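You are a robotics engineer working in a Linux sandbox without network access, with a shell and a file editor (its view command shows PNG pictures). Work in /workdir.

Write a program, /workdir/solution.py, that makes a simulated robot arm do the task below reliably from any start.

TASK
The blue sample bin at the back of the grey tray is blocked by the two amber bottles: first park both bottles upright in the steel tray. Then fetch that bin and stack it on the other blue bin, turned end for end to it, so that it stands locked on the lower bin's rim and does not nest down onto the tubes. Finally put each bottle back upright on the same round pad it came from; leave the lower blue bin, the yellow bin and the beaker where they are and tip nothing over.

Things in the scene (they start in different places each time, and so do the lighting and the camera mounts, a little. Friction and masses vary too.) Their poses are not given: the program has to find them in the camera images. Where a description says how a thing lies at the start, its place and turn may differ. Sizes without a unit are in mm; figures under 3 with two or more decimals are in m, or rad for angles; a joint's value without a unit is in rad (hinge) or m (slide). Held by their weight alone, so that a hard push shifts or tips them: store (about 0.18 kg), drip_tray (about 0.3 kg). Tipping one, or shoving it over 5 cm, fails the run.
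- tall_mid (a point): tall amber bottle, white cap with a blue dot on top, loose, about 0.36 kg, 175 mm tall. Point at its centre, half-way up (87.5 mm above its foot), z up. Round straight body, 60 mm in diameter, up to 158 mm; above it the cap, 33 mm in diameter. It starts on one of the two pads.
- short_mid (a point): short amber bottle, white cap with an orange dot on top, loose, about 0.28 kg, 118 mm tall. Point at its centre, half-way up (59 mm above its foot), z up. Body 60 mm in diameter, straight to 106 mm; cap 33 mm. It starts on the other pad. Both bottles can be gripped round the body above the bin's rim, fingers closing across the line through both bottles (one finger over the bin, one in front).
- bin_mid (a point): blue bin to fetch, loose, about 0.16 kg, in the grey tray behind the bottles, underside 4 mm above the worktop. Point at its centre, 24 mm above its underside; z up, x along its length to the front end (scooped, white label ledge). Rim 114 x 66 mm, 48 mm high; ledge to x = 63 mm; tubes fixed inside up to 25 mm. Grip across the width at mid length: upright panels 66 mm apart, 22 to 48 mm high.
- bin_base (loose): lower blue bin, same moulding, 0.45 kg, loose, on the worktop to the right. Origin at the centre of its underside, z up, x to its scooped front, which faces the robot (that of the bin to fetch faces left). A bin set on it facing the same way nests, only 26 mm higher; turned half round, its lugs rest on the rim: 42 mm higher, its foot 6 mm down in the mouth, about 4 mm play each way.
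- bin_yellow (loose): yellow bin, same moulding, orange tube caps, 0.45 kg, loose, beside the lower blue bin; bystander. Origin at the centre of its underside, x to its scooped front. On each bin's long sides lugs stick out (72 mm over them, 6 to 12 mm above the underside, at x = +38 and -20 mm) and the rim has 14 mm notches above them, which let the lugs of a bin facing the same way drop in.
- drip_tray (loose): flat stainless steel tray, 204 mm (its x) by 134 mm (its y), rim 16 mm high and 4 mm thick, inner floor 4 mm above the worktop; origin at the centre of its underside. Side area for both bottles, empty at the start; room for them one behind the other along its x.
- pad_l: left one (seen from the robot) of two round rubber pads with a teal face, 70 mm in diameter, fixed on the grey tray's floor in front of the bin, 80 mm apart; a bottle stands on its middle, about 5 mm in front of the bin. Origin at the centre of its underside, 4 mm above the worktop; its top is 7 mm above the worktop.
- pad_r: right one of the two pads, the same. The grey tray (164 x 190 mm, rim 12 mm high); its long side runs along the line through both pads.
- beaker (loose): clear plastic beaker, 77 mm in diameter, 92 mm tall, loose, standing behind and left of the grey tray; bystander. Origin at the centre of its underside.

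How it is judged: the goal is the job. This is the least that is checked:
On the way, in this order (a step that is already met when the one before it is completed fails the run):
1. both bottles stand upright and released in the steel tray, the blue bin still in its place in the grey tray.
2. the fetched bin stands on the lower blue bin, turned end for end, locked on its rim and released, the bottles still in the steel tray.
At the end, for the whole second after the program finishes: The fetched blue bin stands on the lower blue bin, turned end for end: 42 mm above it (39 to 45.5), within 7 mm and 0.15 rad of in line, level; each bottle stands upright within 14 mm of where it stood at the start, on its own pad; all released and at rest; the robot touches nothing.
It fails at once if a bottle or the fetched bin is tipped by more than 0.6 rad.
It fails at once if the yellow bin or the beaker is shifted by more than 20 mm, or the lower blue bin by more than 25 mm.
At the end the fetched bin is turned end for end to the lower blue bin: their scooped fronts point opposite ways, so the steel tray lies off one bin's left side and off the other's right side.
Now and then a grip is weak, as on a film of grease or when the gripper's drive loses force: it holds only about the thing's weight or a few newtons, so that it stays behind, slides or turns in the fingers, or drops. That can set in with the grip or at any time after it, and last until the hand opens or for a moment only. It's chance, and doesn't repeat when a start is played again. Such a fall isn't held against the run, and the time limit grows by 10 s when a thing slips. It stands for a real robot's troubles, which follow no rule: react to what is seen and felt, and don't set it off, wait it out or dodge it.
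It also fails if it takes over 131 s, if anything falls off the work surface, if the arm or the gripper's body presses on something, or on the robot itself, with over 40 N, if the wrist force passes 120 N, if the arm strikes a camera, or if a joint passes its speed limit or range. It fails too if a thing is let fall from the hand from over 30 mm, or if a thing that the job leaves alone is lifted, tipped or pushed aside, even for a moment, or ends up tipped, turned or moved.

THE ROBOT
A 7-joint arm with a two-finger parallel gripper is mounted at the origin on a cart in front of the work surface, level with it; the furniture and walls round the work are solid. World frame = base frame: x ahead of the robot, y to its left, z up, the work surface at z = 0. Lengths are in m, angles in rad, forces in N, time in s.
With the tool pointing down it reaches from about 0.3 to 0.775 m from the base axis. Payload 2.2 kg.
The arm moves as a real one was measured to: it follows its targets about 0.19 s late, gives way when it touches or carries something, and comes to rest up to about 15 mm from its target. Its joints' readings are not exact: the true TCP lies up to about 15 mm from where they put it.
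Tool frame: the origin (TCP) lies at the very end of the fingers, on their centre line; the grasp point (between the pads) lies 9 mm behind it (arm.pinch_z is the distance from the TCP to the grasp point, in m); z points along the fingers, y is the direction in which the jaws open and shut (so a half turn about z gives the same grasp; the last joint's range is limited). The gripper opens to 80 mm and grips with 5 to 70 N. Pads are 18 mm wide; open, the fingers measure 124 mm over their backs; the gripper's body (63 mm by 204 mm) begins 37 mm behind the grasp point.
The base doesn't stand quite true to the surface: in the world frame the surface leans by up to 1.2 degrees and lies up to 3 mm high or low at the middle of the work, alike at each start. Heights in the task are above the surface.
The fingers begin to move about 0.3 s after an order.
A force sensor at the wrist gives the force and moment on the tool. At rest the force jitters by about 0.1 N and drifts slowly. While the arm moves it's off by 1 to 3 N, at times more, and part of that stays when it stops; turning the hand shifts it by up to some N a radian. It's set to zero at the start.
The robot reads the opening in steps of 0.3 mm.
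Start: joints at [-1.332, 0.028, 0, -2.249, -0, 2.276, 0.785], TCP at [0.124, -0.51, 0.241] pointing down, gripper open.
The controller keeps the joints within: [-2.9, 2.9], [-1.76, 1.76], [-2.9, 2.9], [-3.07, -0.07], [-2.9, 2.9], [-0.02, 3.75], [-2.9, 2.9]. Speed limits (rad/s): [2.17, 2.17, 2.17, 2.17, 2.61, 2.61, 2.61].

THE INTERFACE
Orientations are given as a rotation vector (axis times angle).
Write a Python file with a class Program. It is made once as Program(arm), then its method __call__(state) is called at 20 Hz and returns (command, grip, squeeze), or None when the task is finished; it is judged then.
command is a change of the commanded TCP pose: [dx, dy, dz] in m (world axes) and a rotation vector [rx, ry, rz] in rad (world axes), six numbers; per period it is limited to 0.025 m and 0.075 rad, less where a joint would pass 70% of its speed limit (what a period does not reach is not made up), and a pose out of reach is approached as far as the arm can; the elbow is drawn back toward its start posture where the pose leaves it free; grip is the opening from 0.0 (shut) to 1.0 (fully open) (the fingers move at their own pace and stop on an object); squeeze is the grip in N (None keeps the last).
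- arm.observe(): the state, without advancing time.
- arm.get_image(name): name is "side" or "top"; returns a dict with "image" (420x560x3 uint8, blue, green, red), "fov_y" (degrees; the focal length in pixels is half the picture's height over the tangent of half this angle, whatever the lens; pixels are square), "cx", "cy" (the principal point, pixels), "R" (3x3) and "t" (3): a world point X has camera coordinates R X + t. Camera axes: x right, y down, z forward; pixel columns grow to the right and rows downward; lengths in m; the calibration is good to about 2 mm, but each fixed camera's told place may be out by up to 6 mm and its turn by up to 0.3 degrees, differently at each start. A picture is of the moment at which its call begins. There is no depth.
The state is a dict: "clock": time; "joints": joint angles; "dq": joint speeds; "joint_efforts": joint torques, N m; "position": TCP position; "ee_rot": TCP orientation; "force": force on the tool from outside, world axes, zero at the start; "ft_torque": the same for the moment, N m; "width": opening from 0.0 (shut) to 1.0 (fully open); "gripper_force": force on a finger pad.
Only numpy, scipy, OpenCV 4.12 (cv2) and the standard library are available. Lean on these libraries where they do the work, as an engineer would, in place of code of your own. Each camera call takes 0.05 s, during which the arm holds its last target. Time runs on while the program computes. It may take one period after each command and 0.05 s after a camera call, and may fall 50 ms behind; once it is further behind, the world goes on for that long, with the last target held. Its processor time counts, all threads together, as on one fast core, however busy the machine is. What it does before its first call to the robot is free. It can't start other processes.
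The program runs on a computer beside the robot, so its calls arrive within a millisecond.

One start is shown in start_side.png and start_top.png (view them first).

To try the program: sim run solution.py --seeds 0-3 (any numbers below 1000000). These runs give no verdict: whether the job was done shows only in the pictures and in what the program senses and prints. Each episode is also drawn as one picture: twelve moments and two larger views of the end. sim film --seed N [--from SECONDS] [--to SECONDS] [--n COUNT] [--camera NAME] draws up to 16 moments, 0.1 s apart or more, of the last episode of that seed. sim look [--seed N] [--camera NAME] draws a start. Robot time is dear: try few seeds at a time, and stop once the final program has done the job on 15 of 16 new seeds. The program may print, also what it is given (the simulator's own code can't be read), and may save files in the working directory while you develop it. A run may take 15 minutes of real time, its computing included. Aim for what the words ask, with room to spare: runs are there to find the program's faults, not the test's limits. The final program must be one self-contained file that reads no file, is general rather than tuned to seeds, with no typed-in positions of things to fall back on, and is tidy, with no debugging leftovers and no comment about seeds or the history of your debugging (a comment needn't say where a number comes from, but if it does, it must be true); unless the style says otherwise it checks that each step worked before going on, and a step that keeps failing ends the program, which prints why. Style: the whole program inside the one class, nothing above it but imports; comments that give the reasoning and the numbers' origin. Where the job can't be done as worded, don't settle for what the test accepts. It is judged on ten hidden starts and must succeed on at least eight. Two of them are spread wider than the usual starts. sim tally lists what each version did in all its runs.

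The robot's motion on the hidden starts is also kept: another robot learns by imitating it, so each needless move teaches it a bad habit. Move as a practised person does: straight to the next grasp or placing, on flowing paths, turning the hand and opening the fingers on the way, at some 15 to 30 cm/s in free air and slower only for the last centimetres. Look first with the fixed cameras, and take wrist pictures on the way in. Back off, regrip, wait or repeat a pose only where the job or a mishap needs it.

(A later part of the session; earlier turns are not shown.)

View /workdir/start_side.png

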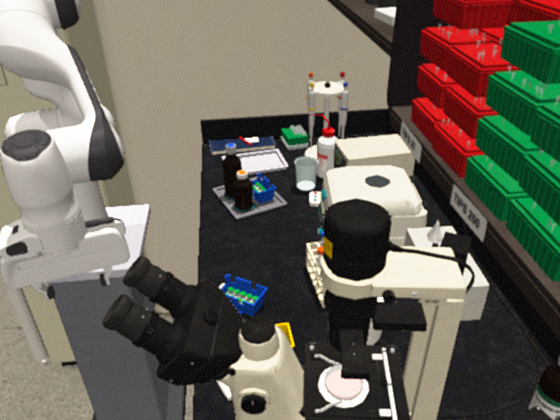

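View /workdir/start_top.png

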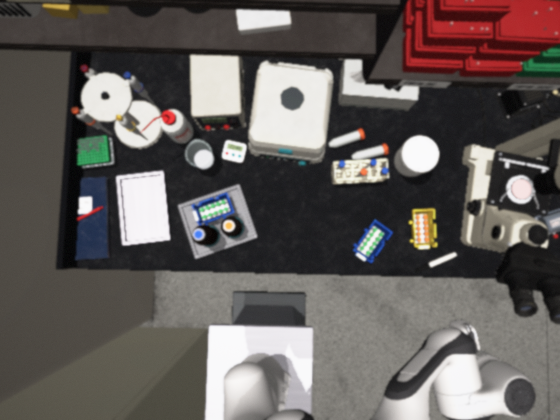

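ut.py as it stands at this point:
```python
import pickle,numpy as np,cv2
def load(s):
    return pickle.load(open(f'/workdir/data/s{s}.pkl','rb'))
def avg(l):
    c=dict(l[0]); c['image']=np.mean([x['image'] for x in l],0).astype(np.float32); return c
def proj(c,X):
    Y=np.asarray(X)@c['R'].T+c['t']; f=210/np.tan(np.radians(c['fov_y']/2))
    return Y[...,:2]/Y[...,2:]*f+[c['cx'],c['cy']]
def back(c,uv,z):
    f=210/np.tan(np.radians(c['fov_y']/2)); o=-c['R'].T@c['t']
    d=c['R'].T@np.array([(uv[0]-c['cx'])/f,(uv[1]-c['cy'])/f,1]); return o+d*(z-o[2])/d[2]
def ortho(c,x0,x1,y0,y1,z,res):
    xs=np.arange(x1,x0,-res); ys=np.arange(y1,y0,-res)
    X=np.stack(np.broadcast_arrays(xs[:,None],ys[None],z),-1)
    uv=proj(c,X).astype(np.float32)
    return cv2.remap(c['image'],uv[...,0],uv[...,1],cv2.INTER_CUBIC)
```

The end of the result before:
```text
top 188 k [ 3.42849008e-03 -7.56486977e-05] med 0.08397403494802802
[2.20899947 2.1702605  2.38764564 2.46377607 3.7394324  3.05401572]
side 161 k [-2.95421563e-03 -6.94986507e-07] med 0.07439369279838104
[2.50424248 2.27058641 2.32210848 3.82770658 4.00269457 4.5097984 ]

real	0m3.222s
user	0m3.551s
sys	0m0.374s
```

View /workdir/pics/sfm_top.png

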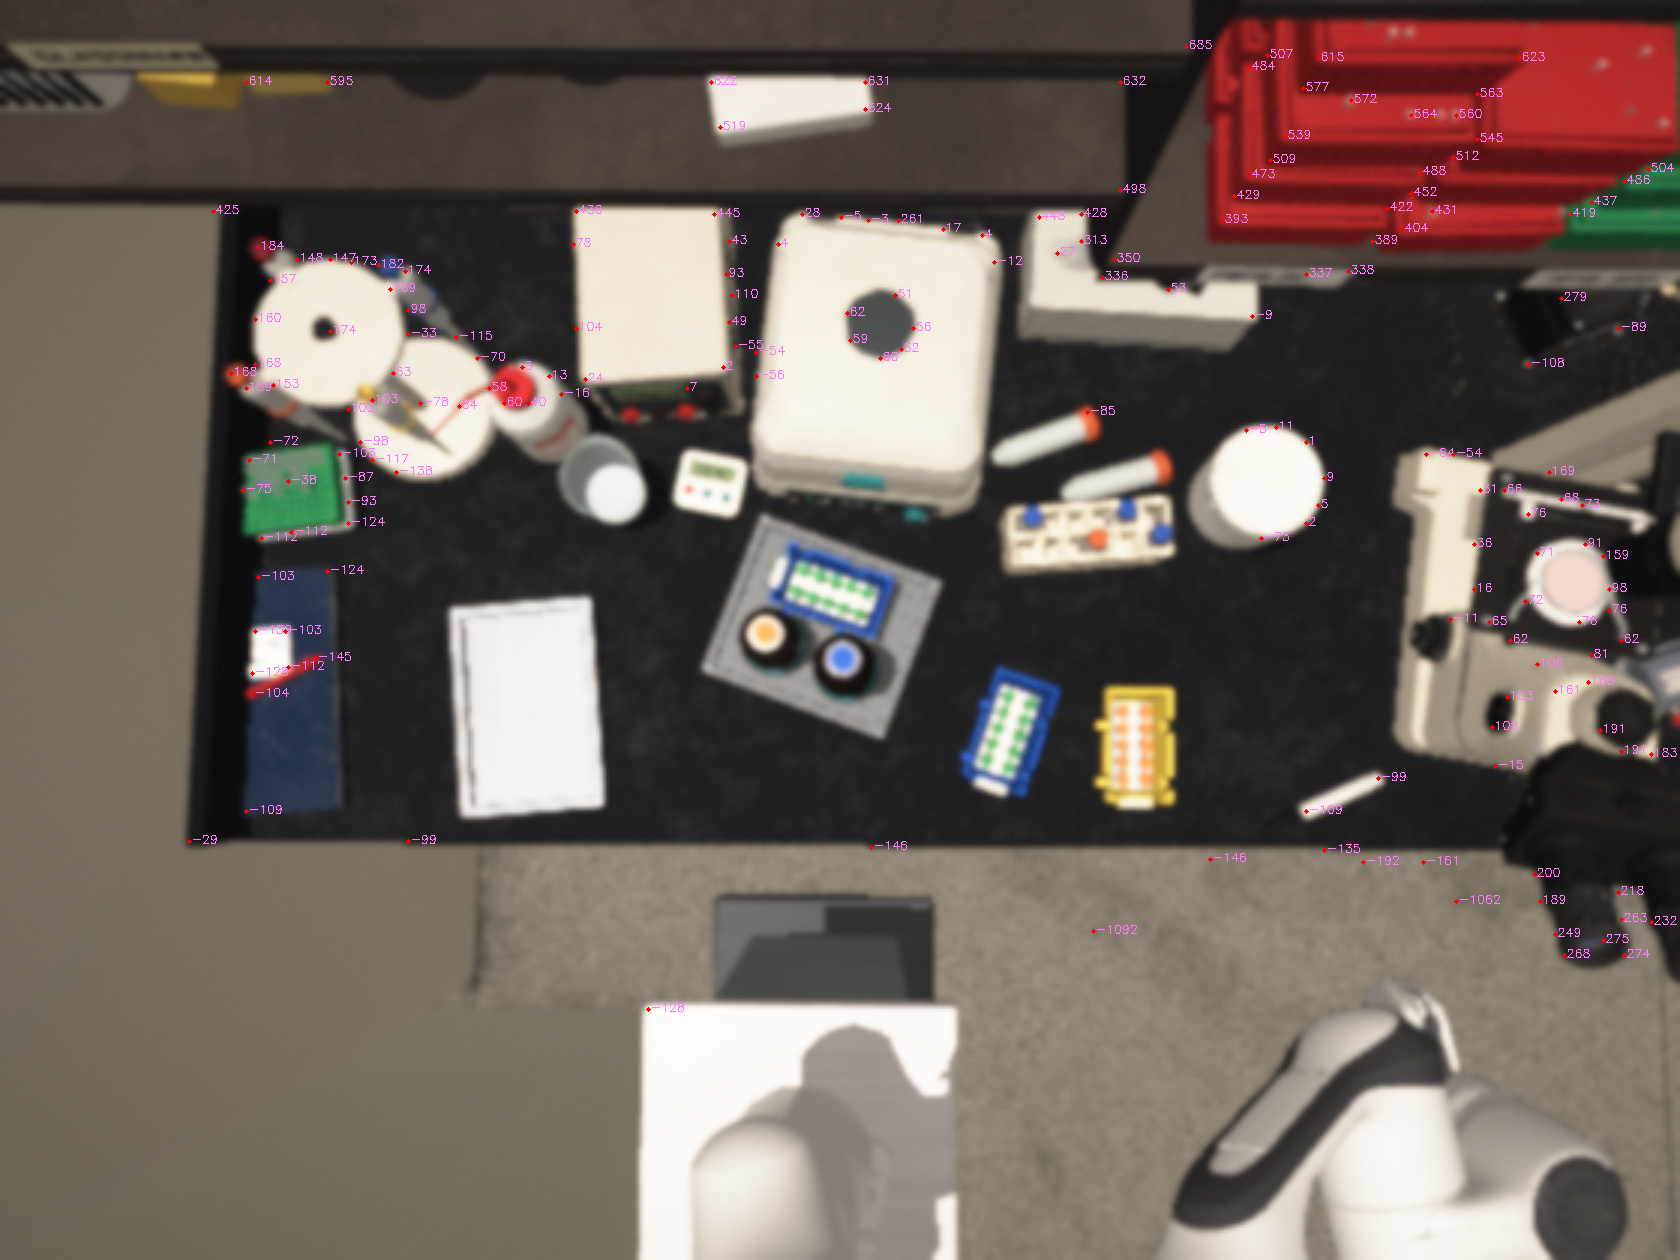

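```bash
cd /workdir; cat > exp1.py <<'E'
import numpy as np, pickle
from scipy.spatial.transform import Rotation as Ro
class Program:
    def __init__(s, arm):
        s.arm=arm; s.g=None; s.log=[]; s.pics=[]
    def R(s,yaw): return Ro.from_euler('xz',[np.pi,yaw])
    def snap(s,tag):
        for c in('top','side'):
            st=s.arm.observe(); s.pics.append((tag,c,st,s.arm.get_image(c)))
    def go(s,p,yaw,T,hold=1.0):
        p0=s.p.copy();y0=s.yaw;t0=s.st['clock'];k=0
        while s.st['clock']<t0+T+hold:
            k+=1
            if k%14==0: s.snap('m')
            u=min(1,(s.arm.observe()['clock']+.05-t0)/T);u=u*u*(3-2*u)
            q=p0+(np.array(p)-p0)*u; y=y0+(yaw-y0)*u
            d=q-s.p; d*=min(1,.022/(np.linalg.norm(d)+1e-9)); dy=np.clip(y-s.yaw,-.07,.07)
            s.p=s.p+d;s.yaw+=dy
            s.log.append((s.st,s.p.copy(),s.yaw))
            yield np.r_[d,0,0,dy],1.0,None
        s.snap('s')
    def run(s):
        s.p=s.st['position'].copy(); M=Ro.from_rotvec(s.st['ee_rot']).as_matrix(); s.yaw=np.arctan2(M[1,0],M[0,0])
        s.snap('s')
        yield from s.go([.33,-.28,.27],0,2.)
        yield from s.go([.48,0,.24],1.3,2.)
        yield from s.go([.45,.3,.24],0,2.)
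        yield from s.go([.42,.3,.12],0,1.)
        yield from s.go([.42,.3,.25],0,1.,0)
        yield from s.go([.42,0.05,.25],1.57,2.)
        yield from s.go([.42,-.25,.25],0,2.,0)
        yield from s.go([.42,-.25,.11],0,1.5)
        yield from s.go([.425,-.25,.11],0,.3)
        yield from s.go([.425,-.245,.11],0,.3)
        pickle.dump((s.log,s.pics),open('/workdir/data/e1_%.5f.pkl'%s.pics[0][3]['t'][0],'wb'))
    def __call__(s, st):
        s.st=st
        if s.g is None: s.g=s.run()
        return next(s.g,None)
E
sim run exp1.py --seeds 0-3; ls data pics; python3 -c "import matplotlib"
```

```text
seed 0: ran (23.5 s)
  peaks (forces smoothed over 0.04 s; joint_speed as a share of its limit): {'wrist_N': 1.79, 'joint_speed': 0.66}
seed 1: ran (23.5 s)
  peaks (forces smoothed over 0.04 s; joint_speed as a share of its limit): {'wrist_N': 1.79, 'joint_speed': 0.66}
seed 2: ran (23.5 s)
  peaks (forces smoothed over 0.04 s; joint_speed as a share of its limit): {'wrist_N': 1.8, 'joint_speed': 0.66}
seed 3: ran (23.5 s)
  peaks (forces smoothed over 0.04 s; joint_speed as a share of its limit): {'wrist_N': 1.8, 'joint_speed': 0.66}
seed 0 drawn, picture: /workdir/pics/film_24_0.png
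seed 1 drawn, picture: /workdir/pics/film_24_1.png
seed 2 drawn, picture: /workdir/pics/film_24_2.png
seed 3 drawn, picture: /workdir/pics/film_24_3.png
4 run
data:
e1_-0.06072.pkl
e1_-0.06580.pkl
e1_-0.07067.pkl
e1_-0.07211.pkl
s0.pkl
s1.pkl
s10.pkl
s11.pkl
s12.pkl
s13.pkl
s14.pkl
s15.pkl
s16.pkl
s17.pkl
s18.pkl
s19.pkl
s2.pkl
s3.pkl
s4.pkl
s5.pkl
s6.pkl
s7.pkl
s8.pkl
s9.pkl
sfm_side.pkl
sfm_top.pkl

pics:
a.png
b.png
film_24_0.png
film_24_1.png
film_24_2.png
film_24_3.png
look_1.png
sfm_side.png
sfm_top.png
Traceback (most recent call last):
  File "<string>", line 1, in <module>
    import matplotlib
ModuleNotFoundError: No module named 'matplotlib'
```

```bash
cd /workdir; python3 - <<'E'
from ut import *
import os
from scipy.spatial.transform import Rotation as Ro
np.set_printoptions(precision=1,suppress=True,linewidth=200)
for s in range(4): os.rename('data/e1_%.5f.pkl'%load(s)['top'][0]['t'][0],f'data/e1_{s}.pkl')
log,pics=pickle.load(open('data/e1_0.pkl','rb'))
for st,p,y in log[::5]:
    print('%.2f'%st['clock'],p*1000,(st['position']-p)*1000,(Ro.from_rotvec(st['ee_rot'])*Ro.from_euler('xz',[np.pi,y]).inv()).as_rotvec()*1000,st['force'],st['ft_torque']*1000)
rows={'top':[],'side':[]}
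for tag,c,st,im in pics:
    if tag!='s':continue
    M=Ro.from_rotvec(st['ee_rot']).as_matrix();p=st['position']
    u=proj(im,p+[0,0,.13]); A=np.float32([[2.4,0,220-2.4*u[0]],[0,2.4,220-2.4*u[1]]])
    w=cv2.warpAffine(im['image'],A,(440,440),flags=cv2.INTER_CUBIC)
    for q in([0,.04,0],[0,-.04,0],[0,0,-.29]):
        v=A@np.r_[proj(im,p+M@q),1]; cv2.circle(w,tuple(np.round(v).astype(int)),2,(0,0,255),-1)
    rows[c].append(w)
ix=[0,1,2,3,4,5,6,8]
cv2.imwrite('pics/a.png',np.vstack([np.hstack([rows[c][j] for j in ix[i:i+4]]) for c in rows for i in(0,4)]))
E
```

View /workdir/pics/a.png

View /workdir/pics/film_24_0.png

```text
0.00 [ 127.6 -506.8  242.5] [-3.3 -3.7 -0.4] [ -1.7  -0.4 -21.4] [0. 0. 0.] [-1.9 -1.2 -2.9]
0.35 [ 145.7 -486.5  244.9] [-17.1 -22.6  -3.2] [  -1.    -0.5 -117.2] [-0.6  0.3  0.5] [-51.1  52.6 -12.5]
0.60 [ 175.4 -453.3  249. ] [-24.8 -39.6  -8.1] [   5.2    2.  -191.5] [-1.  -0.6 -0.2] [-56.5  24.6  -8.6]
0.95 [ 227.1 -395.2  256. ] [-33.6 -53.1  -8.6] [   0.6    7.5 -246.4] [-0.9 -0.7 -0.2] [-11.   15.4 -28.6]
1.20 [ 264.9 -352.9  261.1] [-30.5 -52.4  -9.2] [  -6.6    9.7 -267.8] [ 0.2  0.8 -0.6] [ 15. -19.  21.]
1.45 [ 297.9 -316.   265.6] [-21.7 -42.1  -7.3] [ -15.3    5.5 -215.1] [-1.  -0.8 -0.1] [41.  16.6 19.3]
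1.80 [ 326.7 -283.7  269.6] [-14.2 -29.9  -5. ] [ -19.1    2.  -151.5] [-2.3 -0.8 -0.3] [-39.4 129.1  -5.4]
2.05 [ 330. -280.  270.] [  2.9 -10.3  -2.9] [-19.4   1.1 -37.6] [-0.5 -0.1 -0.2] [59.5  8.3 27.5]
2.30 [ 330. -280.  270.] [ 6.9 -5.5 -2.4] [-19.5   0.2  -9.1] [-1.7 -0.3 -0.2] [ 8.  61.1 18.1]
2.65 [ 330. -280.  270.] [ 6.1 -6.3 -2.2] [-16.5  -2.6  -8.3] [-1.3 -0.6 -0.4] [-2.9 74.3 12.6]
2.90 [ 330. -280.  270.] [ 6.4 -5.8 -2.1] [-14.1  -4.9  -7.5] [-1.3 -0.9 -0.2] [-8.6 76.3 13.1]
3.25 [ 339.1 -263.   268.2] [ -2.  -21.6  -0.4] [-11.   -7.5 -80.9] [-1.7 -1.5  0.2] [-73.6 115.2   0.8]
3.50 [ 357.8 -228.1  264.4] [-10.8 -39.3   0.6] [  -7.1   -3.2 -161. ] [-1.5 -0.9 -0.5] [-64.3 103.1   6.7]
3.75 [ 387.8 -172.1  258.4] [-21.9 -59.    3.2] [  -7.5    4.9 -237.7] [-1.7 -1.3 -0.5] [-59.8  78.2   7.9]
4.10 [ 421.7 -108.7  251.7] [-27.  -60.7   6.5] [ -10.2   12.  -287.7] [-1.6 -3.  -0. ] [-149.6   78.2    4.3]
4.35 [447.6 -60.5 246.5] [-27.5 -44.1   7.7] [ -18.     7.  -229.9] [-1.4 -1.8 -0.8] [-5.9 54.2 33.8]
4.70 [473.6 -12.  241.3] [-23.6 -30.5   6.5] [  -9.4    2.5 -169.7] [-1.1 -1.2  0.3] [49.3 -6.8 51. ]
4.95 [480.   0. 240.] [-13.5 -12.9   4.3] [  1.6   3.2 -85.1] [-0.7 -1.5 -0.2] [-56.6  20.9  37.1]
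5.20 [480.   0. 240.] [-5.1  2.5  1.4] [  7.6   6.9 -23.9] [-1.3 -2.2 -0.3] [-81.7  37.9  30.4]
5.55 [480.   0. 240.] [-4.1  0.7  1. ] [  8.5   7.4 -17.8] [-1.2 -2.5  0.2] [-132.9   42.5   24.5]
5.80 [480.   0. 240.] [-4.1  0.9  1.2] [  8.7   7.  -16. ] [-1.2 -2.2 -0.2] [-130.    41.3   29.3]
6.15 [479.2   8.4 240. ] [-3.2 -7.5  1.4] [ 9.4  6.6 22.5] [-1.  -2.4 -0.3] [-139.1   38.    29.2]
6.40 [476.1  38.7 240. ] [ -0.3 -30.4   1.3] [ 10.    6.4 124.7] [-1.3 -3.  -0.4] [-180.1   41.7   43.2]
6.65 [471.5  84.5 240. ] [  2.7 -45.6   1.1] [  8.2   7.1 196.5] [-0.6 -2.8 -0.3] [-157.1   26.9   33.4]
7.00 [463.9 161.2 240. ] [  2.4 -63.7   1. ] [  2.1   7.5 296.2] [-1.6 -2.9  0.1] [-204.    49.    52.1]
7.25 [458.5 215.5 240. ] [  2.2 -64.1   2. ] [  1.3   2.7 284.7] [-1.9 -1.2 -0.9] [-69.5  39.8  28. ]
7.50 [453.9 261.3 240. ] [  0.1 -53.8   2.6] [  6.5  -2.  242.3] [-1.8 -0.8  0.3] [-19.5  69.6  13.2]
7.85 [450.2 297.8 240. ] [  0.4 -39.8   1.4] [ 10.7  -6.5 168.8] [-1.1 -1.   0.2] [-65.3  39.8   1. ]
8.10 [450. 300. 240.] [ -0.9 -17.4   0.4] [15.3 -7.9 78.2] [-1.5  0.2  0.2] [39.3 54.8 -2.3]
8.35 [450. 300. 240.] [  0.5 -15.   -0.6] [16.3 -6.8 58.6] [-1.9 -1.2  0.5] [-44.1  36.9  17.8]
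8.70 [450. 300. 240.] [  1.5 -16.   -0.6] [15.  -7.5 56.1] [-1.5 -0.8  0. ] [-33.1  39.5  15. ]
8.95 [450. 300. 240.] [  1.6 -16.   -0.7] [13.9 -8.  56.3] [-1.8 -0.7  0.1] [-42.2  47.   12.9]
9.30 [441.5 300.  206.2] [  9.3 -15.7  30.8] [11.6 -4.4 56.1] [-1.4 -1.   0.7] [-21.9   5.9  13.7]
9.55 [430.6 300.  162.2] [ 13.5 -15.   47.2] [ 7.6  9.6 53.9] [-1.2 -0.7  0.2] [-11.5  -0.2  17. ]
9.90 [420.2 300.  120.9] [  8.1 -15.5  26.3] [ 4.1 16.3 53.7] [-2.5 -0.5 -1.4] [-24.1  47.   13.2]
10.15 [420. 300. 120.] [  2.9 -15.5   4.3] [ 2.5 18.2 53.1] [-1.6 -0.3 -0.9] [-12.3  28.2  10.7]
10.40 [420. 300. 120.] [  2.4 -15.7   0.3] [-0.1 18.6 53.6] [-1.6 -0.8  0.2] [-15.3   4.4   9.8]
10.75 [420. 300. 120.] [  2.7 -16.   -0.1] [-3.6 16.1 54.7] [-1.8 -0.7  0.1] [-6.2 11.9 13.1]
11.00 [420.  300.  127.9] [  2.9 -16.3  -8.1] [-5.6 14.8 54.9] [-1.3 -0.7 -0.1] [-6.   6.2 13.5]
11.35 [420.  300.  165.8] [  4.5 -15.5 -42. ] [-4.4  6.  56. ] [-2.1 -0.8 -0.8] [-16.3  63.6  13.1]
11.60 [420.  300.  213.4] [  8.6 -14.  -56.1] [-5.6 -6.9 49.4] [-1.9 -0.8 -0.4] [-8.8 40.7 19. ]
11.95 [420. 300. 250.] [  8.9 -13.3 -26. ] [ -6.9 -20.   40.4] [-0.6 -1.   0. ] [17.5 15.3  8.5]
12.30 [420.  279.7 250. ] [ 8.1  4.1 -2.6] [ -6.5 -22.9 -66.1] [-2.2 -0.  -0.1] [ 34.7 106.2   6.7]
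12.55 [420. 246. 250.] [12.6 20.5 -4.6] [ -10.1  -16.7 -157.2] [-1.6  0.1  0.4] [38.  57.1  7. ]
12.90 [420.  184.4 250. ] [13.5 33.1 -4.7] [ -14.6   -7.1 -164.6] [-1.6 -2.3 -0.5] [-141.5   32.    46.9]
13.15 [420. 138. 250.] [12.5 39.8 -4. ] [ -10.     0.2 -301.3] [-0.9 -1.6 -0.2] [-31.9  47.4  10.9]
13.40 [420.   96.3 250. ] [12.4 30.5 -3.3] [   0.5    7.8 -269.2] [-1.2 -2.1 -0.2] [-116.2   45.4   41.8]
13.75 [420.  57. 250.] [10.1 18.8 -2.3] [   5.8    7.1 -181.5] [-1.3 -1.9  0.2] [-97.5  36.8  -6.9]
14.00 [420.  50. 250.] [ 9.4  1.3 -2.3] [  5.5   5.6 -49.4] [-0.9 -2.5  0.5] [-187.6   22.2   42.1]
14.25 [420.  50. 250.] [ 8.8 -7.  -2. ] [7.2 4.9 4.2] [-0.9 -2.6  0.1] [-158.6   26.4   32.5]
14.60 [420.  50. 250.] [ 8.5 -6.6 -1.9] [ 2.   4.1 14.8] [-0.8 -2.2  0. ] [-121.2   25.4   18.3]
14.85 [420.  50. 250.] [ 8.4 -7.3 -1.7] [-2.2  3.3 16.8] [-0.9 -2.6 -0.1] [-128.4   27.5   31.6]
15.20 [420.   37.1 250. ] [ 8.3  4.5 -1.5] [-7.8  2.5 86. ] [-1.1 -2.2  0. ] [-67.8  35.4  28.6]
15.45 [420.    3.1 250. ] [ 9.  22.5 -2.1] [ -8.    4.7 206.4] [-0.5 -1.4  0.3] [-55.4  33.8  39.9]
15.70 [420.  -44.9 250. ] [ 9.2 34.8 -2.3] [ -7.1   6.2 282.6] [-0.9 -1.9  0.2] [-69.4  18.9  25.3]
16.05 [ 420.  -122.4  250. ] [ 4.  53.1 -2.5] [ -0.9   5.8 348.2] [-1.2 -1.  -0.3] [70.3 49.3 51.3]
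16.30 [ 420.  -175.5  250. ] [-2.3 41.   1.8] [ -0.   -5.5 364.3] [-1.5 -3.  -0.3] [-148.2   94.7   22. ]
16.55 [ 420.  -231.8  250. ] [-4.3 45.1  3.1] [ -9.5  -4.7 309.2] [-2.2 -1.1 -0.2] [-65.6  88.3  -1.5]
16.90 [ 420.  -249.4  250. ] [-2.7 13.   1.8] [-12.9  -4.1 165. ] [-0.7 -1.   0. ] [-67.3  71.2  -4.3]
17.25 [ 420.  -250.   235.4] [-1.8 -9.8 13.8] [-13.5  -2.1  54.3] [-1.9 -1.   0.3] [-52.8  57.7  14.3]
17.50 [ 420.  -250.   207.3] [-0.4 -8.4 31.2] [-7.2  7.8 48.4] [-1.6 -0.8  0.3] [-28.2  55.5  21.7]
17.75 [ 420.  -250.   159.3] [ 1.4 -8.8 51.4] [-8.8  8.7 39.6] [-1.7 -0.7  0.1] [-15.8  54.9  20.6]
18.10 [ 420.  -250.   129.3] [ 2.  -8.1 36.4] [-9.8  8.5 27.6] [-2.  -1.   0.1] [-17.2  34.1  17.9]
18.35 [ 420.  -250.   111.8] [ 1.2 -7.5 19.9] [-8.3 13.5 26.2] [-1.2 -0.9 -0.1] [-20.7  25.2  10.4]
18.70 [ 420. -250.  110.] [ 0.4 -7.6  1.3] [-6.2 18.1 25.8] [-1.4 -0.7 -0.5] [-13.2  41.7  13.8]
18.95 [ 420. -250.  110.] [ 0.5 -7.5  1.1] [-4.9 16.8 25.2] [-1.5 -0.6 -0.2] [-16.5  35.1  15.4]
19.20 [ 420. -250.  110.] [ 0.7 -7.3  0.9] [-2.9 15.5 24.8] [-1.4 -0.8 -0. ] [-15.7  32.7  16.7]
19.65 [ 423.7 -250.   110. ] [-2.9 -7.1  0.7] [-0.2 13.7 23.8] [-1.5 -0.7 -0. ] [-21.9  41.3  17.5]
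19.90 [ 425. -250.  110.] [-2.2 -6.1  1.5] [-0.1 10.9 26.9] [-1.9 -0.7 -0. ] [-23.9  37.8  18.7]
20.15 [ 425. -250.  110.] [-0.7 -5.7  2.1] [ 0.5  8.2 28.4] [-1.3 -0.7  0.2] [-14.2  44.4   8.9]
20.50 [ 425. -250.  110.] [-0.8 -5.8  2. ] [ 2.3  7.4 27.2] [-1.3 -0.7 -0. ] [-29.5  51.5  13. ]
20.75 [ 425. -250.  110.] [-0.7 -5.5  2. ] [ 3.5  6.8 27.2] [-1.4 -0.6  0.1] [-25.9  48.   14.3]
21.10 [ 425. -245.  110.] [-0.2 -9.7  1.9] [ 5.   6.  28.4] [-1.6 -0.7  0.2] [-35.9  58.1   9.1]
21.35 [ 425. -245.  110.] [ 1.5 -6.7  1.8] [ 6.3  5.3 34.6] [-1.6 -0.6  0.1] [-16.9  55.   20.3]
21.70 [ 425. -245.  110.] [ 1.4 -6.9  1.8] [ 7.6  4.7 33.5] [-1.7 -0.7 -0.1] [-36.2  50.6  14.2]
21.95 [ 425. -245.  110.] [ 1.4 -6.8  1.8] [ 8.2  4.3 33.4] [-1.6 -0.6  0. ] [-35.8  60.2  13.4]
```

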